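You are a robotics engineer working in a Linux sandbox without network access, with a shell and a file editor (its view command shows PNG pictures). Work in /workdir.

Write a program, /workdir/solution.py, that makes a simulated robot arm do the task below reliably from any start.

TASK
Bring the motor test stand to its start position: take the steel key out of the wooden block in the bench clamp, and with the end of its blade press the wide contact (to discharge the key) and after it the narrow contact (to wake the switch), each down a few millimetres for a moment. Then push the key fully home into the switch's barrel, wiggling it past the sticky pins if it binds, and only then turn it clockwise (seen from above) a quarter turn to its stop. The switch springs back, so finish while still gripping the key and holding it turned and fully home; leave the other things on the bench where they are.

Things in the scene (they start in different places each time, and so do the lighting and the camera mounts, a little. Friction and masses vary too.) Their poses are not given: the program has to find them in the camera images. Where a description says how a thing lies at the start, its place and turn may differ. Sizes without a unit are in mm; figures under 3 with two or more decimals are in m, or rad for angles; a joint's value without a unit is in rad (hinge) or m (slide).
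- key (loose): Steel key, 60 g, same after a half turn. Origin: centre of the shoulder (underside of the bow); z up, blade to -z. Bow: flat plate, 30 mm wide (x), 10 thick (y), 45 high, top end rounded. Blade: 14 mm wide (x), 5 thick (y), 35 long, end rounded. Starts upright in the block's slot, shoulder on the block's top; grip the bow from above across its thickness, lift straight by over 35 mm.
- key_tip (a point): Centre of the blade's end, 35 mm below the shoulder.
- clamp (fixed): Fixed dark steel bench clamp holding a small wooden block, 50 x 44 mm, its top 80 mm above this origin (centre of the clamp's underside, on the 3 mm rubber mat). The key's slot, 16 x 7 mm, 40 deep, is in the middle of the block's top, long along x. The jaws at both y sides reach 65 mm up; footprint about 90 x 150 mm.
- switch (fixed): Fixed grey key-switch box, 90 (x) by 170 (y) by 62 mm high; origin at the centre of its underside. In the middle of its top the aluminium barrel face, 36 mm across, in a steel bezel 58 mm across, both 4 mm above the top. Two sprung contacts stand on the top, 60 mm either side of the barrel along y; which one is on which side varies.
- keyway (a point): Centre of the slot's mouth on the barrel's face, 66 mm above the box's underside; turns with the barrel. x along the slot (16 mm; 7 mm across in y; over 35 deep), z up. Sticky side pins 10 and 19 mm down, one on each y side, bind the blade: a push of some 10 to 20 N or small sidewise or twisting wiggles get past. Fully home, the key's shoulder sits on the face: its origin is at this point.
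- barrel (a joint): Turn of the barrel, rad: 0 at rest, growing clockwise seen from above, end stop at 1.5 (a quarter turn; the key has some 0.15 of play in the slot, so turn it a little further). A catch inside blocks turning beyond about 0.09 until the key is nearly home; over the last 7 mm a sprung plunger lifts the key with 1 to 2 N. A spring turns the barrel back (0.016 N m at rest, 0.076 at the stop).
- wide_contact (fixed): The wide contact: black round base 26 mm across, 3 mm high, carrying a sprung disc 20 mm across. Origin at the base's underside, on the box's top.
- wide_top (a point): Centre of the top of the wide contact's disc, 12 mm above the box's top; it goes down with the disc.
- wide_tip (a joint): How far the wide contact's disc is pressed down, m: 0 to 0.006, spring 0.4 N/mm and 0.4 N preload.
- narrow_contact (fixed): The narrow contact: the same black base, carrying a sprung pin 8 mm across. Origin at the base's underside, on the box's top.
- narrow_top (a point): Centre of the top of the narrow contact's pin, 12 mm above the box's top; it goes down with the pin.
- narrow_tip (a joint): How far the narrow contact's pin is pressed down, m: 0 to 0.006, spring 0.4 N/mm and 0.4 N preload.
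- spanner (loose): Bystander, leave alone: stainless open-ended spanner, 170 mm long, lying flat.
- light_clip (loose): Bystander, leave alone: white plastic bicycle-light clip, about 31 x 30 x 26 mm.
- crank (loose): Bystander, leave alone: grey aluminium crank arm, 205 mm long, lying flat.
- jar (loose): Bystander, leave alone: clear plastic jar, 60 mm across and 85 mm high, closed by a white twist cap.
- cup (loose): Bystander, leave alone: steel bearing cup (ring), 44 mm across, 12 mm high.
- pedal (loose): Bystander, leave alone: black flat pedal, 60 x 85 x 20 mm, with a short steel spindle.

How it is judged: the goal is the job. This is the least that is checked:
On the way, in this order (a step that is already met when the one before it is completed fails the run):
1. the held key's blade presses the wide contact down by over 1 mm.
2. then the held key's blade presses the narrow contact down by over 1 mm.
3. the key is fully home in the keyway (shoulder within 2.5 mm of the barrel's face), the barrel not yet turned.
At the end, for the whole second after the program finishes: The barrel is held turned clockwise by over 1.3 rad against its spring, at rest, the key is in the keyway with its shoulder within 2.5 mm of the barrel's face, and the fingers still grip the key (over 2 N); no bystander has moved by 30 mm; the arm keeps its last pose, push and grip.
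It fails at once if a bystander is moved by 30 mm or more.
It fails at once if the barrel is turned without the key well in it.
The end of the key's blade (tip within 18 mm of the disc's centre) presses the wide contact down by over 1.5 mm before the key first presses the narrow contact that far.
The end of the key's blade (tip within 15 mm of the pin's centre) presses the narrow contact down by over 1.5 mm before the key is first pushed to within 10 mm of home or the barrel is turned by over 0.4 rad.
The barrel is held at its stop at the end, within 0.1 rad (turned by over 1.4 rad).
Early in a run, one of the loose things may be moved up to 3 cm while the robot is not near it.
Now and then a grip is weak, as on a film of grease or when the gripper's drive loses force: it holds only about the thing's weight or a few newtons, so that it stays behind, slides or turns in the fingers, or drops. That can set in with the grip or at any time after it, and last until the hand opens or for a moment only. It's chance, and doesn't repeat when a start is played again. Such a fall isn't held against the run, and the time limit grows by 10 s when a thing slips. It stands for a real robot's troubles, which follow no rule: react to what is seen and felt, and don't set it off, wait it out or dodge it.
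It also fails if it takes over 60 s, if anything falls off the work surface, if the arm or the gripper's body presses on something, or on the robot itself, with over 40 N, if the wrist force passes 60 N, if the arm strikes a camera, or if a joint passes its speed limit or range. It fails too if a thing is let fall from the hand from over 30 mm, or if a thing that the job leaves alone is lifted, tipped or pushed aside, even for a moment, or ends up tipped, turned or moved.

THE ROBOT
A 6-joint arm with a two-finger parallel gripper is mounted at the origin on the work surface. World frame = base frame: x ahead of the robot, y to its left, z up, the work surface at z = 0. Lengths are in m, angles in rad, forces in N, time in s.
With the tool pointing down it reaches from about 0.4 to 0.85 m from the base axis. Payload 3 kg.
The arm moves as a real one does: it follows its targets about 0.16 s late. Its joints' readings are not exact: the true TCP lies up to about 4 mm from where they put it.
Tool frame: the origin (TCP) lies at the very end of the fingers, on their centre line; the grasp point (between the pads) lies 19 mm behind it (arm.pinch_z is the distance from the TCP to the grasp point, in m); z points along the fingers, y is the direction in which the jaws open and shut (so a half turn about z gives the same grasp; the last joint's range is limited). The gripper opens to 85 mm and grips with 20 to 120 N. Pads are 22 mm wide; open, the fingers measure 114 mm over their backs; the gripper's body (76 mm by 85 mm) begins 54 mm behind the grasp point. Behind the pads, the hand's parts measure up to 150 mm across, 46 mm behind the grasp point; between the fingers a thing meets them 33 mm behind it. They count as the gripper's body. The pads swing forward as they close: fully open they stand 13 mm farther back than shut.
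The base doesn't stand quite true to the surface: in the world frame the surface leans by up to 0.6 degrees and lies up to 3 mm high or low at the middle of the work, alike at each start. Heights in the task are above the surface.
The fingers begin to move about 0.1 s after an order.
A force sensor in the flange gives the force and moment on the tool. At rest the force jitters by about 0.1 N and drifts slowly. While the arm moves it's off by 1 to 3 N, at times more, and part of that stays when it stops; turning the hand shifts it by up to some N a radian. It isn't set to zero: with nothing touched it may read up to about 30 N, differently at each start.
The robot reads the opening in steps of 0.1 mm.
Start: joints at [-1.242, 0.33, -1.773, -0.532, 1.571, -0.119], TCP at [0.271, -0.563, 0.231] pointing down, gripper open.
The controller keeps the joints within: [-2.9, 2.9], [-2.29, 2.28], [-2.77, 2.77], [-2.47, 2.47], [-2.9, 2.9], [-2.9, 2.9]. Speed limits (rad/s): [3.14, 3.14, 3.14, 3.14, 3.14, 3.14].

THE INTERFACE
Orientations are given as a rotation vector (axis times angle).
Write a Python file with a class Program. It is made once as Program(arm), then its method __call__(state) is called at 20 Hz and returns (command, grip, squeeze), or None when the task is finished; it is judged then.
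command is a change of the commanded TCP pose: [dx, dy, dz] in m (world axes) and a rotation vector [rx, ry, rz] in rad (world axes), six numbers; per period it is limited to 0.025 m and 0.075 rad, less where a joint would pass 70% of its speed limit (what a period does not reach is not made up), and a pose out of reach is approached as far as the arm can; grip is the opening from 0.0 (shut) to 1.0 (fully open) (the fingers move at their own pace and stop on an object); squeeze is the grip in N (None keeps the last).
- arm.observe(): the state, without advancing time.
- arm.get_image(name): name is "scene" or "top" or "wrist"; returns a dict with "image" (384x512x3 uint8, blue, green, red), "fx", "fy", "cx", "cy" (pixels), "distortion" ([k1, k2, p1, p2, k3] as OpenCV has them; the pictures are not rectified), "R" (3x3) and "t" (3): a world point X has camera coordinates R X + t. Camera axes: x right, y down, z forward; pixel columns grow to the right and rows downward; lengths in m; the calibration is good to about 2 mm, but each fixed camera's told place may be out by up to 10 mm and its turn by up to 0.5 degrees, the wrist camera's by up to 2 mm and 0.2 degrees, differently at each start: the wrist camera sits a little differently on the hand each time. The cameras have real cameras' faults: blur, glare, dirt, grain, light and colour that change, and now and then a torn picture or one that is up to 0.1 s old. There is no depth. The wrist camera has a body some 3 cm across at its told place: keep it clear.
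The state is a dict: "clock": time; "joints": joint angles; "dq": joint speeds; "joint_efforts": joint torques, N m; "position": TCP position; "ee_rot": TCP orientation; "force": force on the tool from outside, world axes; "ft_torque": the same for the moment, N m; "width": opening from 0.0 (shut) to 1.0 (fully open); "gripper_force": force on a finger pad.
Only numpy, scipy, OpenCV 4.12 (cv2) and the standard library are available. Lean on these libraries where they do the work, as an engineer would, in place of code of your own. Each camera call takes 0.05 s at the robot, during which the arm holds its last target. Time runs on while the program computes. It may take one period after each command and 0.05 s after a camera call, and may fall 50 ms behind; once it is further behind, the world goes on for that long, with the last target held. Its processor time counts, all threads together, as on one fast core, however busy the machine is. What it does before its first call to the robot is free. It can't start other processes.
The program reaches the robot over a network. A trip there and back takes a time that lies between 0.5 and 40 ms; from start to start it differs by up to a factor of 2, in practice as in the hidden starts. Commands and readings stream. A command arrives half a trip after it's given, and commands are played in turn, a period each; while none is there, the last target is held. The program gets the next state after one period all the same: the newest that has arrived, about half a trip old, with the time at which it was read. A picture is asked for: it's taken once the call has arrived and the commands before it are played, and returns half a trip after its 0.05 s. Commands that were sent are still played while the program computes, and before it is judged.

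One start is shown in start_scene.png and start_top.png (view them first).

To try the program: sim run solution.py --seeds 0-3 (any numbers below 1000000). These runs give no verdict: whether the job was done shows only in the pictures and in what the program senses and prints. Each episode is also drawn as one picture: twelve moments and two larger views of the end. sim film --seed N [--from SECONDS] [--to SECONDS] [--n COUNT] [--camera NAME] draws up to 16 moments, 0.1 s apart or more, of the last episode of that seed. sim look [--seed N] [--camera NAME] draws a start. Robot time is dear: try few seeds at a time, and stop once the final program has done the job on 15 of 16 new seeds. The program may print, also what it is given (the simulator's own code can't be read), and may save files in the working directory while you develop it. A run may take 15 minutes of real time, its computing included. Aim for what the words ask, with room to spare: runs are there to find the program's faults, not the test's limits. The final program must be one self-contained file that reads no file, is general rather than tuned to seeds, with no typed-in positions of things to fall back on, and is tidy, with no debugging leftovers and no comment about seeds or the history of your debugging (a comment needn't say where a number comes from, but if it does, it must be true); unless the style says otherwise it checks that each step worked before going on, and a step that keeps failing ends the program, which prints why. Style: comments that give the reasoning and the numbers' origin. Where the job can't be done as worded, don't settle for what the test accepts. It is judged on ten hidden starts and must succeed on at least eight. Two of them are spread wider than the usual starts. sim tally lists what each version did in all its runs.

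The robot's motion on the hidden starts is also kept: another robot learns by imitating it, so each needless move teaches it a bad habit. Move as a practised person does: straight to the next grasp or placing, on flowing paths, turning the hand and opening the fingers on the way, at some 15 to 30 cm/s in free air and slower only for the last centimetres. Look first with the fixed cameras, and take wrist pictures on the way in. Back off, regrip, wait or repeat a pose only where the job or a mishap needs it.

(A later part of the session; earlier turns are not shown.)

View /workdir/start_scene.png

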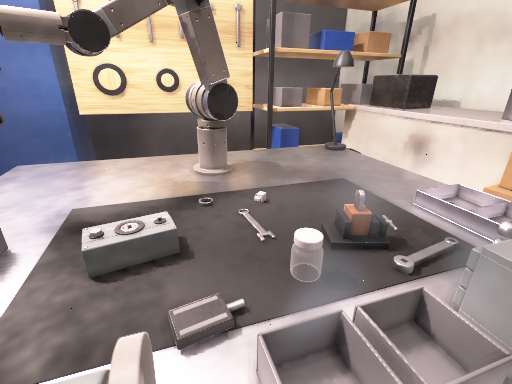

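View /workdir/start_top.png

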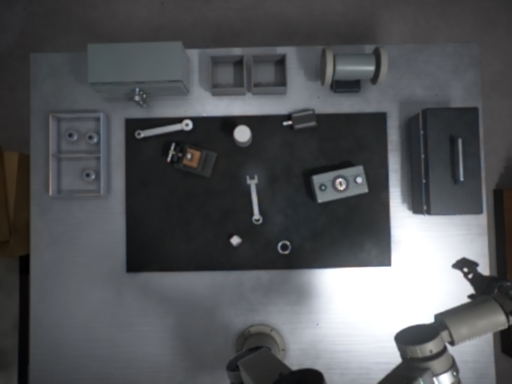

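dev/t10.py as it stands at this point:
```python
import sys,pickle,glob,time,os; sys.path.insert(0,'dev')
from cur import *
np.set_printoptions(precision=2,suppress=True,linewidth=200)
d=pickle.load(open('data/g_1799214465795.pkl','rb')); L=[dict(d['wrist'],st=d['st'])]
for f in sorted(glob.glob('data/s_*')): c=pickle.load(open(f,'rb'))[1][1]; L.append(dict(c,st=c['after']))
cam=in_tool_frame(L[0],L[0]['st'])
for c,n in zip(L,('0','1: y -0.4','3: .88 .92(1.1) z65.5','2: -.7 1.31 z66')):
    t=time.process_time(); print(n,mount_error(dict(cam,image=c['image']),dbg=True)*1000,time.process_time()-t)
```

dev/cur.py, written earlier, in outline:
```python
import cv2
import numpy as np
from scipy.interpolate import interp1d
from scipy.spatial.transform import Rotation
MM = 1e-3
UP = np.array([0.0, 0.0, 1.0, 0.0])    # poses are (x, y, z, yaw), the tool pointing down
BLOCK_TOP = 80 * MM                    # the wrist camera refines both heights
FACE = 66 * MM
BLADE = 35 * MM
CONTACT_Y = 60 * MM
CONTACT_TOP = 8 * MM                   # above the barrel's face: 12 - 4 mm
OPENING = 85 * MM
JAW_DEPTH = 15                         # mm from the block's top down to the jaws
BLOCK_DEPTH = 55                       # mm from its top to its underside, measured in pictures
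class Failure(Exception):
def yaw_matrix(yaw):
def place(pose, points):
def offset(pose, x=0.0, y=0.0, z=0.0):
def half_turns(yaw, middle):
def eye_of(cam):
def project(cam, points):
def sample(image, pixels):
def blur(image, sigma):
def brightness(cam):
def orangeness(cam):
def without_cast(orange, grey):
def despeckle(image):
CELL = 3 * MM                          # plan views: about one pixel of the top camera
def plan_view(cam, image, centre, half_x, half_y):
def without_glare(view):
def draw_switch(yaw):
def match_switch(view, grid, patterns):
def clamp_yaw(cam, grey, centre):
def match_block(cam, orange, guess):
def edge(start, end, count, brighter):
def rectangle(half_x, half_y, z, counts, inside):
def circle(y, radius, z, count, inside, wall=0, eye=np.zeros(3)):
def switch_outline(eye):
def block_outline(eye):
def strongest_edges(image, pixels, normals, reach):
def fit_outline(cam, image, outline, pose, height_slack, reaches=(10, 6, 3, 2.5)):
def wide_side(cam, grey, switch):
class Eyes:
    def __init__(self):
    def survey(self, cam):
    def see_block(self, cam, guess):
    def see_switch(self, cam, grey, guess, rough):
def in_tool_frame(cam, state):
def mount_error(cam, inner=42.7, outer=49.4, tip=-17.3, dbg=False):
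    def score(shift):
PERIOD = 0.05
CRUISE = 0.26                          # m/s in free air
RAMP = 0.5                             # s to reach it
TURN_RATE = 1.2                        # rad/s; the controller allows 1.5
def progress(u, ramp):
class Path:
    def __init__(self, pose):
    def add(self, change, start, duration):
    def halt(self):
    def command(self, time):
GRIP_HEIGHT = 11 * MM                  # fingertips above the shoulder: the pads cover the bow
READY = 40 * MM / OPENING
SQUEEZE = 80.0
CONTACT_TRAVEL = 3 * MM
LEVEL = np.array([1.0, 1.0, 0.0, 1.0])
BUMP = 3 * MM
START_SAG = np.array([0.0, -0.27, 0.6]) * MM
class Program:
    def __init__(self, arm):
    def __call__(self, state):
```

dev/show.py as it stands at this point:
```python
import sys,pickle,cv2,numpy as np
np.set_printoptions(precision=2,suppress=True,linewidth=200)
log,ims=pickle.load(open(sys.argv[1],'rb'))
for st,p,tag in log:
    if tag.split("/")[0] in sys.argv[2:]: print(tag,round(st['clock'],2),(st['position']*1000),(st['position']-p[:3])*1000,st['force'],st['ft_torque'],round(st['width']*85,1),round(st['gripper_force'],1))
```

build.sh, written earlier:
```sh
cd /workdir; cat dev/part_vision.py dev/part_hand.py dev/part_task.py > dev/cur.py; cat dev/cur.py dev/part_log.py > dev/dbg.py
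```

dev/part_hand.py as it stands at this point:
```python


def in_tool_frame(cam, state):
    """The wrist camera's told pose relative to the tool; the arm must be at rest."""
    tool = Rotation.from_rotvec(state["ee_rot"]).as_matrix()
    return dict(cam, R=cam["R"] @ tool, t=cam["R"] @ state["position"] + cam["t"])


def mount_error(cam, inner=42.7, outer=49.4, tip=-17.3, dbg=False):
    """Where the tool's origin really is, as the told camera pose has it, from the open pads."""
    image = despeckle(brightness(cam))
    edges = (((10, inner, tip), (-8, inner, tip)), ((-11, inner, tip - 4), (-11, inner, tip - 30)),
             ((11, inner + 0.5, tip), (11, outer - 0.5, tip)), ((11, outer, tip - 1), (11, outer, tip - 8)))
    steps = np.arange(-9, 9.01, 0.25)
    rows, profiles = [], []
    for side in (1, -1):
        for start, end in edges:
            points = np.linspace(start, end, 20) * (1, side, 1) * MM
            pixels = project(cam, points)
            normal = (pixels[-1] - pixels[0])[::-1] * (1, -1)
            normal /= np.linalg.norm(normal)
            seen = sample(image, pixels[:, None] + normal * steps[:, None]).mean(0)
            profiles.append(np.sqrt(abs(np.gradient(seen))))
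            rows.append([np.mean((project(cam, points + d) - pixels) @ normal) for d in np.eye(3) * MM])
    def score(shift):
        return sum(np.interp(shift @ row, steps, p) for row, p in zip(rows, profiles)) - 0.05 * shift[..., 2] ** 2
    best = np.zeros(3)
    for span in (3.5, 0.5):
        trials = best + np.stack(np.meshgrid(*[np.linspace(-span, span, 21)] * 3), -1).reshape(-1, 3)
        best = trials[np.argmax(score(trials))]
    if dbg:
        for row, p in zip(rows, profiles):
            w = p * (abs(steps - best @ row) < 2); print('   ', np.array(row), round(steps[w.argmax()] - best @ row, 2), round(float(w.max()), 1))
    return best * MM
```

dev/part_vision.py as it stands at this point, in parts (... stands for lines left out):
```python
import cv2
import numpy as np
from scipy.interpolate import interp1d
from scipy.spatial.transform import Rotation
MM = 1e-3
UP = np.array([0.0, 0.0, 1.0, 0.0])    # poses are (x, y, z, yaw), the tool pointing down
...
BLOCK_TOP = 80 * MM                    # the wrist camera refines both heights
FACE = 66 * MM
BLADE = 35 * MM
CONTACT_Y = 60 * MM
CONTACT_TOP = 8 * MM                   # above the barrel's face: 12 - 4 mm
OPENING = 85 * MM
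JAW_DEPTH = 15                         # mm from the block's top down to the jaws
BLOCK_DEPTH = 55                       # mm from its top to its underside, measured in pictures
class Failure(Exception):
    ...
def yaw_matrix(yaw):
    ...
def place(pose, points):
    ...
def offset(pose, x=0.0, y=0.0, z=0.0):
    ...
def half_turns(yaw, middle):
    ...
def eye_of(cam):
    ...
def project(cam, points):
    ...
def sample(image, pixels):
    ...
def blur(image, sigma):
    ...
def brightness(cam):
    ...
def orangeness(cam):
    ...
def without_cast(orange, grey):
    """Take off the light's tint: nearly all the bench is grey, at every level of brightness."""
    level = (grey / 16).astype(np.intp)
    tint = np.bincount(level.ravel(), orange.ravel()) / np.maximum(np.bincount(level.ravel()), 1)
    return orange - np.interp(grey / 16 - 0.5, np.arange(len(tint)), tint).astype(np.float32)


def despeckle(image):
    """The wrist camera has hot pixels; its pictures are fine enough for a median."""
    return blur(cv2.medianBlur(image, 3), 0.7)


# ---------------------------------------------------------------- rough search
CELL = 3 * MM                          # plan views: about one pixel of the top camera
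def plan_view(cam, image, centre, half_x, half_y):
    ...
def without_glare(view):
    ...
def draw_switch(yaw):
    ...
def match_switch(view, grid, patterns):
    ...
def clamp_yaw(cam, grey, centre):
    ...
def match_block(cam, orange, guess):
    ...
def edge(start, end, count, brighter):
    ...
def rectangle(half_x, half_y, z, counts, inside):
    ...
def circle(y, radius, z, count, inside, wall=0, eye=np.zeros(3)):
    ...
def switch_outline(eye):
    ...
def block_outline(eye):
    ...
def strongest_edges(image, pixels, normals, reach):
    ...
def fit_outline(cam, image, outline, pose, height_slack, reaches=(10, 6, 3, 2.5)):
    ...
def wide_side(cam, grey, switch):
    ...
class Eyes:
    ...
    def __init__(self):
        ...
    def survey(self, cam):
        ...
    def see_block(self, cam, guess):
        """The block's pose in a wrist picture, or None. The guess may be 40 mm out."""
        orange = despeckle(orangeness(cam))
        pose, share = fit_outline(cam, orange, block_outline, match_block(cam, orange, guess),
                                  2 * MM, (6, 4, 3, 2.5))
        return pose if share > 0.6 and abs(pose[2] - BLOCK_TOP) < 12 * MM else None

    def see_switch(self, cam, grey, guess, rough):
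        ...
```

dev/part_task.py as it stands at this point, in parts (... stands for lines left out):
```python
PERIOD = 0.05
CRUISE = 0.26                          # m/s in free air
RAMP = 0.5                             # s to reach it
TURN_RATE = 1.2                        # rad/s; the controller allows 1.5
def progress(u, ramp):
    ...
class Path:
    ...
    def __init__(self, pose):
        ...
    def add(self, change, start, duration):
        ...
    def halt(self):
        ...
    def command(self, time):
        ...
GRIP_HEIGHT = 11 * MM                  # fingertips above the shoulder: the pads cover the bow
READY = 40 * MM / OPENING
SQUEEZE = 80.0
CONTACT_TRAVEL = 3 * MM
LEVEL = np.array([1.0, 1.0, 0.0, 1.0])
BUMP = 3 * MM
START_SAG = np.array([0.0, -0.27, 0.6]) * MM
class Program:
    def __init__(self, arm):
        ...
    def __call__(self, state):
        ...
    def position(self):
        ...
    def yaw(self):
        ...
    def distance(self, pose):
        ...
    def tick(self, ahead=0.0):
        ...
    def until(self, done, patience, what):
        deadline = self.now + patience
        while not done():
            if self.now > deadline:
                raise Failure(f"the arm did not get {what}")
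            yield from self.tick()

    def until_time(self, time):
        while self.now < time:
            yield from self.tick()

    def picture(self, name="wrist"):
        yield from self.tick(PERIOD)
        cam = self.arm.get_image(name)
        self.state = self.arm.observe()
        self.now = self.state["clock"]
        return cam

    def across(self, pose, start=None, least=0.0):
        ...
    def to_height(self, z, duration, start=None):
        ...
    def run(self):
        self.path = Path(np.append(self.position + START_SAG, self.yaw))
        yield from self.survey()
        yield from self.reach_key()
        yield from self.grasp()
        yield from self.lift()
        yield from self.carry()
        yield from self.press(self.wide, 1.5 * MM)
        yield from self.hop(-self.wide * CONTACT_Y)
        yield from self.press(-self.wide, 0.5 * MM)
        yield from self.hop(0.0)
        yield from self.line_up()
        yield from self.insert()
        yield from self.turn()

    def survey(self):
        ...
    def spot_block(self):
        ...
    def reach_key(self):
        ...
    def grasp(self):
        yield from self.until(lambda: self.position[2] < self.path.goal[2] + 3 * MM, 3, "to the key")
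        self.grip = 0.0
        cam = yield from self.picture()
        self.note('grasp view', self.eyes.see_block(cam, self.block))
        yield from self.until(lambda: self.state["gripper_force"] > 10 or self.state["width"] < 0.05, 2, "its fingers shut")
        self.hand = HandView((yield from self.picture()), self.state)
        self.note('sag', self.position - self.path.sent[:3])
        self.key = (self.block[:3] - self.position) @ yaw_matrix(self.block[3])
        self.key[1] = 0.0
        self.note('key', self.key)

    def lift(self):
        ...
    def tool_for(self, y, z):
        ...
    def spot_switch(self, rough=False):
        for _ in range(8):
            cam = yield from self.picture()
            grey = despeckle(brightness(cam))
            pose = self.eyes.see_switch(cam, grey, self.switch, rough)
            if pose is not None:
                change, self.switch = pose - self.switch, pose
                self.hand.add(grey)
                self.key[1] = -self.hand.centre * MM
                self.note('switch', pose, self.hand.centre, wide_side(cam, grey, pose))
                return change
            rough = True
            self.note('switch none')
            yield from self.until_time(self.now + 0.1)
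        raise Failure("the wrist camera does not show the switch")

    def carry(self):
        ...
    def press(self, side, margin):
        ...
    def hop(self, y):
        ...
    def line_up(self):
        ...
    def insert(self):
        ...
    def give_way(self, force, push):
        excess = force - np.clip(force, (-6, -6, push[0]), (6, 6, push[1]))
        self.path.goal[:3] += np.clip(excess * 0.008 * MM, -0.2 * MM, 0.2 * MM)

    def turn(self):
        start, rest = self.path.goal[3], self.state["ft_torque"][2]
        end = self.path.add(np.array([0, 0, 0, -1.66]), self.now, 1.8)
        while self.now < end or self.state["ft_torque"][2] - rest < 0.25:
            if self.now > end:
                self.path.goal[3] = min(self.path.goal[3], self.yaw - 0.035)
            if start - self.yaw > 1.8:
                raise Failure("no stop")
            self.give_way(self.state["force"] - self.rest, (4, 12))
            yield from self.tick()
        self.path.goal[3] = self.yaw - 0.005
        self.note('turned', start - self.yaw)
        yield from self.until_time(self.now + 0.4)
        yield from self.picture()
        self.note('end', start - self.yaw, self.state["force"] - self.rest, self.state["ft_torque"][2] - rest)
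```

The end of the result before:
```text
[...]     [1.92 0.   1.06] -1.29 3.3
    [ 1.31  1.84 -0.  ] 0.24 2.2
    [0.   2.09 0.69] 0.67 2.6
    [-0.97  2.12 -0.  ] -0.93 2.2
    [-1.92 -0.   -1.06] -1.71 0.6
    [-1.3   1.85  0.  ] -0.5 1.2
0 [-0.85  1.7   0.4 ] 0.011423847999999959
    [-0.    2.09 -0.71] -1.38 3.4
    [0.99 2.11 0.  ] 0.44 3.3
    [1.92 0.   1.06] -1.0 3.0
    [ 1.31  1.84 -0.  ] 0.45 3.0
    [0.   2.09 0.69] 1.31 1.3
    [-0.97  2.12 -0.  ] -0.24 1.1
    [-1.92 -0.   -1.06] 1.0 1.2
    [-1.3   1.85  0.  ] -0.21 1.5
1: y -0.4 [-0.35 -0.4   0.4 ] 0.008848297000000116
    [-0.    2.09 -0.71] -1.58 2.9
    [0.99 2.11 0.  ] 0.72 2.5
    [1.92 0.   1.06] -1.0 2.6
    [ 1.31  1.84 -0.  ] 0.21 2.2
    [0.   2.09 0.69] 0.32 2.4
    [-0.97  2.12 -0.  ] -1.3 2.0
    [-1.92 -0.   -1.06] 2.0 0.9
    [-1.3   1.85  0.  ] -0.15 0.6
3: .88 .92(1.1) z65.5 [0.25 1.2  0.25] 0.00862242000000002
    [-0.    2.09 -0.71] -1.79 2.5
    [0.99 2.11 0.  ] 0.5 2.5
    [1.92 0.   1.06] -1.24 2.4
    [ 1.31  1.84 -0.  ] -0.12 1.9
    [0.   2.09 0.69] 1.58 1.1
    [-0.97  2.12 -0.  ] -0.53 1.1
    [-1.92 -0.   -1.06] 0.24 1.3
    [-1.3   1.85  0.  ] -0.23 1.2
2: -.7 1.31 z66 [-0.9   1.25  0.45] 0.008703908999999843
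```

```bash
cd /workdir; python3 - <<'E'
s=open('dev/part_hand.py').read()
s=s.replace("inner=42.7, outer=49.4, tip=-17.3,","inner=42.65, outer=50.3, tip=-15.9, hx=9.7,").replace("(10, inner, tip), (-8,","(8, inner, tip), (-7,").replace("-11, inner","-hx, inner").replace("(11, ","(hx, ")
s+='''

class HandView:
    PLANE = 11.0
    STEP = 0.25
    YS = np.arange(-18, 18.01, STEP)
    ZS = np.arange(-16, 56.01, STEP)

    def __init__(self, cam):
        y, z = np.meshgrid(self.YS, self.ZS)
        self.pixels = project(cam, np.stack([np.full_like(y, self.PLANE), y, z], -1) * MM)
        self.eye = eye_of(cam) / MM
        self.centres = np.arange(-4, 4.01, 0.05)
        self.votes = np.zeros_like(self.centres)

    def columns(self, image, ys):
        return interp1d(self.YS, image)(ys)

    def both_sides(self, across, centres, half):
        return np.sqrt(self.columns(across, centres - half) * self.columns(across, centres + half))

    def add(self, grey):
        view = sample(grey, self.pixels)
        along, across = (np.sqrt(abs(slope)) for slope in np.gradient(view))
        for half, low, high in ((11.1, -11, -7), (4.85, 0, 14)):
            rows = (self.ZS > low) & (self.ZS < high)
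            self.votes += (self.both_sides(across[rows], self.centres, half) ** 2).sum(0)

    @property
    def centre(self):
        return self.centres[np.argmax(self.votes)]
'''
open('dev/part_hand.py','w').write(s)
s=open('dev/part_vision.py').read()
def rep(a,b):
    global s
    assert s.count(a)==1,a
    s=s.replace(a,b)
rep('''        pose, share = fit_outline(cam, orange, block_outline, match_block(cam, orange, guess),
                                  2 * MM, (6, 4, 3, 2.5))
''','''        pose, _ = fit_outline(cam, orange, block_outline, match_block(cam, orange, guess),
                              2 * MM, (6, 4, 3))
        # The size gives the height, so the last fit uses light without the picture's gamma,
        # in which blur makes bright things look larger.
        light = cv2.LUT(cam["image"], LINEAR)
        pose, share = fit_outline(cam, despeckle(light[..., 2] - 0.4 * light[..., 0]),
                                  block_outline, pose, 10 * MM, (3, 2.5))
''')
rep('''def despeckle''','''LINEAR = (255 * np.linspace(0, 1, 256) ** 2.2).astype(np.float32)


def despeckle''')
open('dev/part_vision.py','w').write(s)
s=open('dev/part_task.py').read()
rep('''        cam = self.arm.get_image(name)
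''','''        cam = self.arm.get_image(name)
        cam = dict(cam, t=cam["t"] + self.mount)
''')
rep('''        yield from self.survey()
''','''        cam = in_tool_frame(self.arm.get_image("wrist"), self.state)
        error = mount_error(cam)
        self.note('mount', error)
        self.mount = cam["R"] @ error
        self.hand = HandView(dict(cam, t=cam["t"] + self.mount))
        yield from self.survey()
''')
rep('''        cam = yield from self.picture()
        self.note('grasp view', self.eyes.see_block(cam, self.block))
''','')
rep('''        self.hand = HandView((yield from self.picture()), self.state)
''','''        yield from self.tick()
''')
rep("(-6, -6, push[0]), (6, 6, push[1])","(-10, -10, push[0]), (10, 10, push[1])")
rep("self.rest, (4, 12))","self.rest, (3, 15))")
rep('''            self.give_way(self.state["force"] - self.rest, (3, 15))
''','''            self.give_way(self.state["force"] - self.rest, (3, 15))
            if np.linalg.norm(self.state["force"] - self.rest) > 40:
                raise Failure("turn force")
''')
open('dev/part_task.py','w').write(s)
E
sh dev/build.sh; python3 dev/t10.py | grep -v '^  '; mkdir data/old; mv data/r_* data/old;  sim run dev/dbg.py --seeds 4-6 | grep -v drawn | grep -v switch; sim run dev/dbg.py --seeds 10-14 | grep -v drawn | grep -v switch
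```

```text
0 [-0.9   1.6   0.45] 0.008974005000000007
1: y -0.4 [-0.45 -0.4   0.6 ] 0.006646484999999869
3: .88 .92(1.1) z65.5 [0.3  1.05 0.15] 0.007123921000000033
2: -.7 1.31 z66 [-1.25  1.2   1.05] 0.006178484000000095
seed 4: ran (19.96 s, 0.05 s of it while the program computed)
  peaks (forces smoothed over 0.04 s; joint_speed as a share of its limit): {'wrist_N': 26.13, 'joint_speed': 0.4}
  printed:
    /workdir/data/r_8892717.pkl
    0.00 mount [0.9 0.9 1.9]
    2.41 block none
    2.65 block [ 494.7  -96.8   78.6 -253.7]
    2.79 block [ 495.   -97.2   79.1 -258.1]
    3.54 block [ 494.8  -97.5   79.5 -253.2]
    4.29 sag [0.7 0.8 0.4]
    4.29 key [ -0.5   0.  -11.4]
    7.98 press -0.11049115403498344 4.238144808789349
    10.52 press -0.5037749970837058 5.260398656139714
    12.26 lined up [0.4 0.2 0.4] [ -0.2  -0.1 -10.8]
    15.74 home 0.34065382998128835 [-3.6667 -1.2676 10.3345]
    18.09 turned 1.684567521496994
    18.64 end 1.6959533144552221 [-11.479    2.3106  25.2847] 0.27418360675043946
seed 5: ran (20.76 s)
  peaks (forces smoothed over 0.04 s; joint_speed as a share of its limit): {'wrist_N': 29.6, 'joint_speed': 0.4}
  printed:
    /workdir/data/r_4297370.pkl
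    0.00 mount [1.5 1.4 1.6]
    3.41 block [599.9 154.7  76.2  55.7]
    3.75 block [602.1 151.   82.3  59.7]
    3.89 block [601.8 150.9  81.5  60.2]
    4.24 block [601.4 150.8  81.   61.5]
    4.99 sag [ 0.3  0.2 -0.1]
    4.99 key [ -0.3   0.  -10.9]
    8.53 press -0.5117503228023179 5.453052227387767
    10.67 press 0.692539415653004 6.292649780330889
    12.21 lined up [ 0.4 -0.1  0.6] [ -0.3  -0.1 -11.1]
    15.69 home 0.4424691296128769 [-2.0396 -0.4001 10.2987]
    18.89 turned 1.791003625221238
    19.44 end 1.7993269583244873 [-11.8323   4.51    25.3574] 0.293193184484966
seed 6: ran (18.79 s, 0.08 s of it while the program computed)
  peaks (forces smoothed over 0.04 s; joint_speed as a share of its limit): {'wrist_N': 38.19, 'joint_speed': 0.4}
  printed:
    /workdir/data/r_3478968.pkl
    0.00 mount [ 0.4  1.5 -0.6]
    2.52 block [ 612.3 -136.    76.5  396.6]
    2.86 block [ 613.6 -138.2   81.1  403.7]
    3.34 block [ 613.  -138.7   79.8  400.2]
    4.04 sag [0.9 1.4 0.5]
    4.04 key [ -1.4   0.  -11.5]
    7.71 press -0.009954520048705007 5.6741890263291825
    10.08 press -1.1059966233452068 4.582393944674619
    11.78 lined up [0.5 0.1 0.3] [ -0.9  -0.1 -10.3]
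    15.01 home 0.61942241535759 [-1.8922 -3.8236  9.2922]
    16.94 turned 1.6108898696767513
    17.48 end 1.6159274974075584 [-13.6608  -5.0405  31.2899] 0.38436986130510775
3 run
seed 10: ran (20.77 s)
  peaks (forces smoothed over 0.04 s; joint_speed as a share of its limit): {'wrist_N': 12.04, 'joint_speed': 0.4}
  printed:
    /workdir/data/r_14159139.pkl
    0.00 mount [-0.7 -0.3  1.8]
    2.68 block [ 671.4 -102.4   79.8   93.7]
    3.02 block [ 672.8 -104.5   82.   105.7]
    3.50 block [ 671.8 -104.8   79.4  102.3]
    4.25 sag [0.5 0.7 0.4]
    4.25 key [ -0.6   0.  -11.4]
    8.16 press -0.2842894026462567 5.081604991780109
    10.53 press -1.094333056310487 4.238420239608198
    12.18 lined up [ 0.4 -0.1  0.3] [ -0.    0.1 -10. ]
    15.49 home 1.111840217216567 [-3.0079 -1.386   9.899 ]
    18.93 turned 1.7902758036166815
    19.45 end 1.7927539999916344 [-1.0852  2.8495 11.0358] 0.24018608172107028
seed 11: ran (20.75 s, 0.07 s of it while the program computed)
  peaks (forces smoothed over 0.04 s; joint_speed as a share of its limit): {'wrist_N': 11.86, 'joint_speed': 0.4}
  printed:
    /workdir/data/r_13910294.pkl
    0.00 mount [-0.9  1.2  0.4]
    1.90 block none
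    2.13 block [ 564.4 -304.5   78.4 -959.8]
    2.27 block [ 564.3 -304.3   76.7 -971.5]
    3.01 block [ 564.1 -304.6   77.8 -967.3]
    3.76 sag [ 0.4 -0.2  0.4]
    3.76 key [ -0.3   0.  -11.4]
    8.57 press -0.8750300266242711 4.239532462565391
    10.99 press -0.1558741254502477 4.902712047817748
    12.74 lined up [0.4 0.1 0.4] [  0.1  -0.4 -10.3]
    16.12 home 0.015588617311615427 [-3.5278 -3.1671  9.6988]
    18.90 turned 1.725955730139589
    19.43 end 1.7307169069974562 [-3.0465  0.511   9.6418] 0.20666264956823
seed 12: ran (20.86 s)
  peaks (forces smoothed over 0.04 s; joint_speed as a share of its limit): {'wrist_N': 40.55, 'joint_speed': 0.4}
  printed:
    /workdir/data/r_7946944.pkl
    0.00 mount [ 0.9  0.7 -0.2]
    3.71 block none
    3.95 block [484.7 279.4  83.6 261.6]
    4.09 block [484.3 279.4  82.2 267.2]
    4.84 block [484.3 279.4  81.6 263.3]
    5.64 sag [0.3 0.2 0.3]
    5.64 key [ -0.3   0.  -11.3]
    9.83 press -0.9731272959177528 6.720907269702522
    11.87 press 0.9093924721232521 5.794249597878086
    13.46 lined up [ 0.4 -0.1  0.3] [ -0.3  -0.1 -11.2]
    17.04 home -0.2414781187113635 [-2.5973 -0.6413 11.2676]
    18.99 turned 1.6130384795968729
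    19.54 end 1.6237817751250239 [-16.2058   2.1574  37.8531] 0.3436710105674215
seed 13: ran (19.92 s)
  peaks (forces smoothed over 0.04 s; joint_speed as a share of its limit): {'wrist_N': 27.02, 'joint_speed': 0.4}
  printed:
    /workdir/data/r_9867696.pkl
    0.00 mount [0.2 1.9 0.1]
    3.33 block [ 483.7  179.3   69.6 -285.3]
    3.62 block [ 488.4  171.9   81.7 -274.5]
    3.75 block [ 488.3  172.    80.9 -280.3]
    4.18 block [ 488.3  172.2   81.5 -279.6]
    4.73 sag [ 0.   0.7 -1.6]
    4.73 key [ 0.2  0.  -9.4]
    9.10 press -0.6047572464974171 4.838542975878724
    11.17 press 0.4838280256867916 4.589062072333668
    12.62 lined up [ 0.4 -0.1  1.2] [ 0.2 -0.1 -9.3]
    16.13 home -0.07495014463133887 [-1.6706  0.9057  7.3457]
    18.07 turned 1.6169991142772913
    18.60 end 1.628267456526671 [-11.9142   7.1895  22.9355] 0.8260184645703438
seed 14: ran (19.57 s, 0.07 s of it while the program computed)
  peaks (forces smoothed over 0.04 s; joint_speed as a share of its limit): {'wrist_N': 24.55, 'joint_speed': 0.4}
  printed:
    /workdir/data/r_12280953.pkl
    0.00 mount [-0.6  1.3  0.6]
    3.17 block [555.1  91.1  78.  -39. ]
    3.52 block [556.7  87.5  83.  -14.1]
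    3.66 block [556.7  87.5  82.4 -15.8]
    4.06 block [556.2  87.4  81.5 -18.4]
    4.76 sag [ 0.3  0.4 -0.4]
    4.76 key [ -0.3   0.  -10.6]
    8.30 press -0.23439968100935626 5.162498146658538
    10.33 press 0.6897327146761917 4.207753770304353
    12.07 lined up [ 0.4 -0.1  0.2] [ -0.5   0.1 -11. ]
    15.76 home -0.36774372798291377 [-3.1947  2.2894 10.5836]
    17.71 turned 1.6084539197642607
    18.26 end 1.6147745738481707 [-12.5733  -4.2631  21.0487] 0.2377741959827111
5 run
```

```bash
cd /workdir; cat > dev/t8.py <<'E'
import sys,pickle,glob,time,os; sys.path.insert(0,'dev')
from cur import *
np.set_printoptions(precision=2,suppress=True,linewidth=200)
def yaw(c): x=Rotation.from_rotvec(c['st']['ee_rot']).apply((1,0,0)); return np.arctan2(x[1],x[0])
for f in sorted(glob.glob('data/r_*'),key=os.path.getmtime):
    log,ims=pickle.load(open(f,'rb')); 
    cam=in_tool_frame(ims[0],log[0][0]); e=mount_error(cam,dbg=len(sys.argv)>1)
    k=[dict(c,t=c['t']+cam['R']@e) for c in ims if c['tag'].startswith(('line_up','insert','turn'))]
    if k[-1]['tag']!='turn': continue
    g=np.r_[k[0]['st']['position'][:2],.065,yaw(k[0])]
    ps=[]
    for c in k:
        g,sh=fit_outline(c,despeckle(brightness(c)),switch_outline,g,.01,(8,5,2.5)); ps.append(g); 
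    D=(yaw_matrix(yaw(k[-1]))-yaw_matrix(yaw(k[-2])))[:2,:2]
    F=np.array([st['force'] for st,p,t in log if t.startswith('turn')]); F0=[st['force'] for st,p,t in log if t.startswith('line_up')][-1]
    print(f,'mount',e*1000,'axis resid',np.linalg.solve(D,(ps[-1]-ps[-2])[:2])*1000,'keyway in tool',(ps[0][:3]-k[-2]['st']['position'])@yaw_matrix(ps[0][3])*1000,'z',round(ps[0][2]*1000-3.7*ps[0][1],1),'F',np.linalg.norm(F-F0,axis=1).max().round(),'yaw-az',round(ps[0][3]-np.arctan2(ps[0][1],ps[0][0]),2))
E
python3 dev/t8.py; python3 dev/show.py data/r_7946944.pkl insert turn | tail -n 80 | awk 'NR%2==0'
```

```text
data/r_3478968.pkl mount [ 0.4   1.5  -0.55] axis resid [-0.11  0.5 ] keyway in tool [ -1.41  -0.39 -10.98] z 66.5 F 37.0 yaw-az -0.42
data/r_8892717.pkl mount [0.9  0.9  1.95] axis resid [-0.31  0.43] keyway in tool [ -0.72  -0.31 -11.14] z 66.3 F 28.0 yaw-az -0.51
data/r_4297370.pkl mount [1.55 1.4  1.65] axis resid [0.35 0.19] keyway in tool [ -0.92  -0.23 -11.44] z 65.5 F 29.0 yaw-az -0.32
data/r_14159139.pkl mount [-0.7  -0.3   1.75] axis resid [-0.04  0.4 ] keyway in tool [ -0.61  -0.1  -11.08] z 65.9 F 13.0 yaw-az 0.01
data/r_9867696.pkl mount [0.2  1.95 0.15] axis resid [0.59 0.09] keyway in tool [-0.31  0.63 -9.19] z 66.6 F 28.0 yaw-az -0.11
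data/r_13910294.pkl mount [-0.9   1.25  0.45] axis resid [-0.28 -0.14] keyway in tool [ -0.2   -0.84 -10.38] z 66.0 F 13.0 yaw-az -0.75
data/r_7946944.pkl mount [ 0.95  0.75 -0.25] axis resid [0.46 0.21] keyway in tool [ -0.88  -0.12 -10.93] z 66.7 F 41.0 yaw-az -0.21
data/r_12280953.pkl mount [-0.55  1.35  0.65] axis resid [0.37 0.19] keyway in tool [ -1.03   0.24 -10.57] z 66.8 F 26.0 yaw-az 0.51
insert 15.21 [530.   -90.43  97.18] [-0.14 -0.06  3.2 ] [ 1.65  5.19 -2.39] [-1.61  0.68  0.15] 8.7 79.0
insert 15.4 [530.09 -90.43  94.77] [-0.05 -0.06  3.2 ] [ 1.68  6.58 -0.37] [-1.38  0.73  0.16] 8.9 79.5
insert 15.5 [530.38 -90.47  94.15] [ 0.24 -0.1   3.2 ] [2.39 9.88 3.28] [-0.75  0.55  0.17] 8.9 79.9
insert 15.6 [530.49 -90.51  92.78] [ 0.35 -0.14  3.2 ] [ 3.71 10.04  1.22] [-0.64  0.19  0.16] 8.7 79.5
insert 15.7 [530.18 -90.4   91.34] [ 0.04 -0.03  3.2 ] [ 3.69  9.88 -0.45] [-0.51  0.13  0.15] 8.7 79.3
insert 15.8 [530.02 -90.35  89.97] [-0.12  0.03  3.2 ] [ 3.46  9.95 -1.97] [-0.5   0.22  0.16] 8.7 79.2
insert 15.9 [530.03 -90.34  88.63] [-0.11  0.03  3.2 ] [ 3.05  9.61 -2.09] [-0.64  0.26  0.17] 8.7 79.1
insert 16.0 [530.08 -90.36  87.32] [-0.06  0.01  4.42] [ 3.26  9.63 -1.53] [-0.62  0.25  0.18] 8.7 79.1
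insert 16.19 [530.1  -90.36  85.12] [-0.04  0.02  3.2 ] [ 3.58  9.15 -1.85] [-0.62  0.21  0.15] 8.7 79.1
insert 16.29 [530.17 -90.4   83.88] [ 0.03 -0.03  3.2 ] [ 3.49  9.07 -0.69] [-0.61  0.33  0.14] 8.7 79.2
insert 16.39 [530.21 -90.39  82.55] [ 0.07 -0.02  3.2 ] [ 3.28  9.23 -0.  ] [-0.63  0.28  0.15] 8.7 79.2
insert 16.49 [530.21 -90.4   81.3 ] [ 0.07 -0.03  3.2 ] [ 3.04  9.69 -0.12] [-0.64  0.3   0.16] 8.7 79.2
insert 16.59 [530.22 -90.41  80.03] [ 0.08 -0.04  2.45] [3.26 9.48 0.36] [-0.62  0.32  0.14] 8.7 79.2
insert 16.69 [530.2  -90.42  78.76] [ 0.06 -0.05  1.18] [3.52 9.   1.05] [-0.59  0.27  0.14] 8.7 79.2
insert 16.79 [530.16 -90.4   77.91] [ 0.02 -0.02  1.  ] [3.74 9.28 0.75] [-0.62  0.24  0.13] 8.7 79.2
insert 16.89 [530.14 -90.37  77.55] [ 0. -0.  1.] [3.42 9.46 0.38] [-0.59  0.27  0.17] 8.7 79.2
insert 16.99 [530.32 -90.46  77.36] [ 0.18 -0.09  1.  ] [0.84 9.89 5.86] [-0.49  0.84  0.13] 8.9 80.0
turn 17.09 [530.58 -90.53  77.31] [ 0.44 -0.16  0.28] [1.16 9.36 8.53] [-0.58  0.79  0.14] 8.9 80.5
turn 17.29 [530.7  -90.58  77.31] [ 0.56 -0.21  0.27] [0.87 8.96 9.77] [-0.61  0.84  0.15] 8.9 80.9
turn 17.39 [530.72 -90.59  77.32] [ 0.58 -0.22  0.29] [1.46 8.83 9.66] [-0.66  0.72  0.14] 8.9 80.9
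turn 17.49 [530.69 -90.58  77.31] [ 0.55 -0.21  0.28] [2.35 8.   9.45] [-0.79  0.47  0.18] 8.9 80.9
turn 17.59 [530.7 -90.6  77.3] [ 0.56 -0.23  0.27] [2.81 8.25 9.37] [-0.92  0.47  0.16] 8.9 80.8
turn 17.69 [530.7  -90.61  77.31] [ 0.56 -0.23  0.28] [1.9  7.07 9.01] [-1.01  0.59  0.21] 8.9 80.7
turn 17.79 [530.72 -90.61  77.34] [ 0.58 -0.24  0.31] [0.52 6.45 9.15] [-1.21  0.74  0.26] 8.9 80.7
turn 17.89 [530.69 -90.63  77.31] [ 0.55 -0.25  0.28] [-0.28  5.11 10.11] [-1.49  1.11  0.31] 8.9 80.8
turn 17.99 [530.63 -90.67  77.26] [ 0.49 -0.3   0.22] [-1.32  3.17 11.58] [-1.89  1.39  0.36] 8.9 80.9
turn 18.09 [530.62 -90.77  77.29] [ 0.48 -0.4   0.26] [-3.74  3.69 11.  ] [-1.86  1.64  0.41] 8.9 80.9
turn 18.19 [530.57 -90.84  77.27] [ 0.43 -0.47  0.23] [-4.99  4.05 11.31] [-1.85  1.95  0.44] 8.9 81.0
turn 18.29 [530.58 -90.92  77.3 ] [ 0.45 -0.55  0.26] [-7.06  3.7  12.55] [-1.94  2.52  0.46] 8.9 81.1
turn 18.39 [530.52 -90.98  77.28] [ 0.43 -0.61  0.21] [-9.78  3.06 14.34] [-2.01  3.09  0.48] 8.9 81.3
turn 18.49 [530.5  -91.04  77.27] [ 0.49 -0.67  0.15] [-13.19   5.15  15.28] [-1.73  3.63  0.52] 8.9 81.5
turn 18.59 [530.49 -91.09  77.27] [ 0.62 -0.71  0.07] [-15.75   4.93  17.37] [-1.62  4.3   0.48] 8.9 81.7
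turn 18.69 [530.33 -90.99  77.16] [ 0.58 -0.62 -0.2 ] [-13.9    5.64  24.61] [-1.49  4.    0.53] 8.9 82.9
turn 18.79 [530.23 -90.97  77.1 ] [ 0.62 -0.6  -0.5 ] [-14.67   6.67  26.66] [-1.31  4.11  0.5 ] 8.9 83.3
turn 18.89 [530.22 -90.92  77.09] [ 0.74 -0.55 -0.79] [-15.32   7.95  29.89] [-1.05  4.11  0.5 ] 8.9 83.8
turn 18.99 [530.11 -90.92  77.02] [ 0.7  -0.55 -1.01] [-14.39   8.73  31.33] [-0.89  4.05  0.48] 8.9 84.2
turn 19.09 [530.12 -90.87  77.02] [ 0.7  -0.49 -1.01] [-14.26  10.75  33.89] [-0.49  3.86  0.53] 8.9 84.3
turn 19.19 [530.1  -90.85  77.01] [ 0.68 -0.48 -1.02] [-13.39  12.21  34.49] [-0.31  3.73  0.46] 8.9 84.5
turn 19.29 [530.09 -90.81  77.01] [ 0.68 -0.44 -1.02] [-13.01  12.15  34.54] [-0.32  3.66  0.47] 8.9 84.5
turn 19.39 [530.11 -90.84  77.03] [ 0.7  -0.47 -1.  ] [-12.65  11.93  34.89] [-0.32  3.65  0.49] 8.9 84.5
```

```bash
cd /workdir; cat > dev/t11.py <<'E'
import sys,pickle,glob,time,os; sys.path.insert(0,'dev')
from cur import *
np.set_printoptions(precision=2,suppress=True,linewidth=220)
def yaw(st): x=Rotation.from_rotvec(st['ee_rot']).apply((1,0,0)); return np.arctan2(x[1],x[0])
A=np.array([.1,.2,.4,.8,1.2,1.4,1.5,1.55,1.6,1.63,1.66,1.69,1.72,1.75,1.78]); print(A)
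for f in sorted(glob.glob('data/r_*'),key=os.path.getmtime):
    log,ims=pickle.load(open(f,'rb')); L=[st for st,p,t in log if t.startswith('turn')]
    a=np.array([yaw(L[0])-yaw(s) for s in L]); m=np.array([s['ft_torque'][2]-L[0]['ft_torque'][2] for s in L])
    print(np.array([m[abs(a-x)<.05*(1.85-x)+.01].mean() if (abs(a-x)<.05*(1.85-x)+.01).any() else 9 for x in A]), L[-1]['width']*85)
E
python3 dev/t11.py
cat > dev/t12.py <<'E'
import sys,pickle,glob,time,os; sys.path.insert(0,'dev')
from cur import *
np.set_printoptions(precision=1,suppress=True,linewidth=220)
YS=np.arange(-9,9.01,.25); ZS=np.arange(-12,60.01,.25)
def band(a,lo,hi): return a[:,(abs(YS)>=lo)&(abs(YS)<=hi)]
def measure(view):
    along,across=np.gradient(view)
    def sides(lo,hi):
        l=(-across[:,(YS<-lo)&(YS>-hi)]).sum(1); r=across[:,(YS>lo)&(YS<hi)].sum(1)
        return np.minimum(abs(l),abs(r))
    def step(s,n):
        k=np.r_[np.full(n,-1.),0,np.full(n,1.)]/n
        return np.convolve(np.pad(s,n,'edge'),k,'valid')
    bow=np.sqrt(sides(4,6)); blade=np.sqrt(sides(1.4,3.2))
    cross=np.sqrt(abs(blur(along,3)[:,(abs(YS)>2.9)&(abs(YS)<4.3)].mean(1))*12)
    end=np.sqrt(abs(blur(along,3)[:,(abs(YS)<1.6)].mean(1))*12)
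    sh=step(bow,28)+cross*.7
    tip=step(blade,28)+end*.7
    return sh,tip
rows=[]
for f in sorted(glob.glob('data/r_*'),key=os.path.getmtime):
    log,ims=pickle.load(open(f,'rb')); 
    cam=in_tool_frame(ims[0],log[0][0]); e=mount_error(cam); cam['t']=cam['t']+cam['R']@e
    y,z=np.meshgrid(YS,ZS); px=project(cam,np.stack([0*y+11,y,z],-1)*MM); o=[];p=[];row=[]
    for c in ims:
        if c['tag'].startswith(('carry','hop','line','insert','turn')):
            v=sample(despeckle(brightness(c)),px); sh,tip=measure(v); o.append('%5.1f(%3.1f)'%(ZS[sh.argmax()],sh.max())); p.append('%5.1f(%3.1f)'%(ZS[tip.argmax()],tip.max()))
            im=sample(c['image'],px); cv2.line(im,(0,int(sh.argmax())),(15,int(sh.argmax())),(0,255,0),2);cv2.line(im,(58,int(tip.argmax())),(73,int(tip.argmax())),(0,0,255),2); row.append(im[::-1])
    print(f,eye_of(cam)*1000);print(*o);print(*p); rows.append(np.hstack((row+[row[0]*0]*3)[:12]))
rows+= [rows[0]*0]*(len(rows)%2)
cv2.imwrite('pics/m.png',np.vstack([np.hstack(rows[i:i+2]) for i in range(0,len(rows),2)]))
E
python3 dev/t12.py
```

View /workdir/pics/m.png

```text
[0.1  0.2  0.4  0.8  1.2  1.4  1.5  1.55 1.6  1.63 1.66 1.69 1.72 1.75 1.78]
[0.02 0.03 0.06 0.14 0.26 0.34 0.39 0.41 0.39 0.41 9.   9.   9.   9.   9.  ] 8.868266978922716
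[0.03 0.04 0.07 0.13 0.17 0.19 0.18 0.2  0.19 0.2  0.2  0.3  9.   9.   9.  ] 8.868266978922716
[-0.03 -0.08 -0.16 -0.3  -0.4  -0.42 -0.4  -0.41 -0.4  -0.4  -0.36 -0.28 -0.11  0.04  0.23] 8.868266978922716
[-0.01 -0.07 -0.14 -0.31 -0.41 -0.39 -0.38 -0.4  -0.38 -0.39 -0.4  -0.3  -0.16  0.04  0.22] 8.868266978922716
[0.02 0.07 0.17 0.37 0.61 0.76 0.78 0.82 0.83 0.83 0.84 9.   9.   9.   9.  ] 8.868266978922716
[ 0.02  0.01  0.   -0.02 -0.03 -0.03 -0.04 -0.04 -0.05 -0.05 -0.05  0.04  0.21  0.28  9.  ] 8.868266978922716
[0.05 0.11 0.19 0.32 0.33 0.39 0.35 0.36 0.35 0.34 0.35 9.   9.   9.   9.  ] 8.868266978922716
[0.02 0.03 0.03 0.1  0.19 0.24 0.24 0.25 0.24 0.24 0.24 9.   9.   9.   9.  ] 8.868266978922716
data/r_3478968.pkl [  80.7   -2.  -143.2]
 18.5(6.3)  16.5(11.8)  16.8(10.4)  19.8(4.8)  18.0(5.9)  18.0(9.0)  17.0(12.0)  17.0(7.4)  19.5(12.6)  16.8(9.2)  25.8(7.2)
 33.0(6.9)  31.8(10.1)  31.5(8.3)  35.0(3.5)  30.0(4.4)  32.0(11.3)  33.5(8.8)  44.2(4.6)  22.2(6.0)  23.8(6.3)  26.8(6.4)
data/r_8892717.pkl [  80.2   -1.3 -145.8]
 18.8(9.7)  52.0(9.6)  40.2(9.3)   3.5(5.5)  19.2(7.6)  46.2(7.2)  19.0(9.3)  45.0(7.7)  22.2(7.8)  18.5(8.8)  26.5(8.7)
 56.0(4.0)  33.0(7.5)  40.5(5.3)  54.5(3.9)  33.2(7.9)  33.2(12.9)  38.5(8.7)  46.5(6.5)  36.8(7.0)  24.0(4.1)  26.2(6.2)
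data/r_4297370.pkl [  79.6   -1.8 -145.4]
 18.8(11.9)  19.2(12.1)  38.5(8.0)  29.8(7.0)   5.5(7.3)  34.5(5.8)  19.0(11.5)  46.5(8.5)  23.8(7.0)  22.2(7.1)  29.0(7.7)
 33.2(11.2)  33.5(11.6)  40.0(5.3)  33.8(3.7)  59.0(4.9)  33.0(9.4)  40.2(9.0)  48.2(8.6)  37.0(7.0)  29.8(3.4)  28.8(6.7)
data/r_14159139.pkl [  81.8   -0.1 -145.6]
 18.0(11.7)  52.2(11.8)  38.2(7.9)  17.8(6.5)   5.2(6.7)  17.2(5.8)  18.2(11.7)  45.0(8.6)  35.2(5.3)  23.8(5.3)  26.5(6.9)
 33.2(11.3)  32.5(10.5)  40.2(6.8)  52.5(3.9)  56.8(5.5)  32.5(12.8)  40.8(12.7)  47.0(8.2)  36.5(6.5)  25.8(3.6)  26.8(6.0)
data/r_9867696.pkl [  80.9   -2.4 -143.9]
 17.8(9.8)  17.0(13.4)  38.0(11.0)  31.8(8.0)  19.8(6.7)  54.0(5.8)  17.8(10.7)  44.5(7.4)  34.5(6.8)  21.5(5.5)  23.2(7.2)
 33.5(10.3)  32.8(12.5)  40.2(8.6)  33.0(8.3)  58.0(4.5)  31.8(11.4)  39.5(11.3)  46.2(8.0)  36.2(8.9)  24.0(5.4)  23.5(5.9)
data/r_13910294.pkl [  82.    -1.7 -144.2]
 18.8(6.5)  18.2(8.3)  39.8(8.8)  18.8(6.1)  18.8(9.2)  19.5(6.1)  18.5(9.4)  45.0(6.6)  36.0(6.9)  24.2(7.3)  26.2(6.6)
 33.2(7.6)  33.5(9.8)  40.8(5.9)  34.8(4.2)  33.8(8.5)  33.8(10.6)  41.0(7.8)  47.0(6.5)  38.0(6.2)  26.2(4.6)  26.0(4.8)
data/r_7946944.pkl [  80.2   -1.2 -143.6]
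 18.2(9.8)  44.8(6.6)  38.0(10.0)  31.8(7.3)  18.5(9.9)  18.2(9.2)  19.0(7.5)  20.2(8.2)  36.2(8.1)  23.2(9.7)  17.5(10.3)
 33.8(11.9)  33.0(8.7)  39.8(6.9)  33.2(9.3)  33.2(8.3)  32.8(9.6)  38.8(10.6)  22.0(7.2)  37.5(8.4)  25.2(7.7)  27.5(8.0)
data/r_12280953.pkl [  81.7   -1.8 -144.5]
 18.2(6.1)  17.5(6.4)  39.2(9.0)  17.5(6.9)  57.5(7.6)  43.8(6.8)  17.8(8.1)  19.0(10.4)  22.2(9.0)  22.5(10.6)  23.2(9.1)
 33.0(14.0)  32.8(7.9)  41.0(7.8)  33.2(8.1)  32.5(4.6)  33.0(11.9)  34.5(10.2)  46.2(7.8)  36.8(8.2)  24.2(8.7)  23.8(6.8)
```

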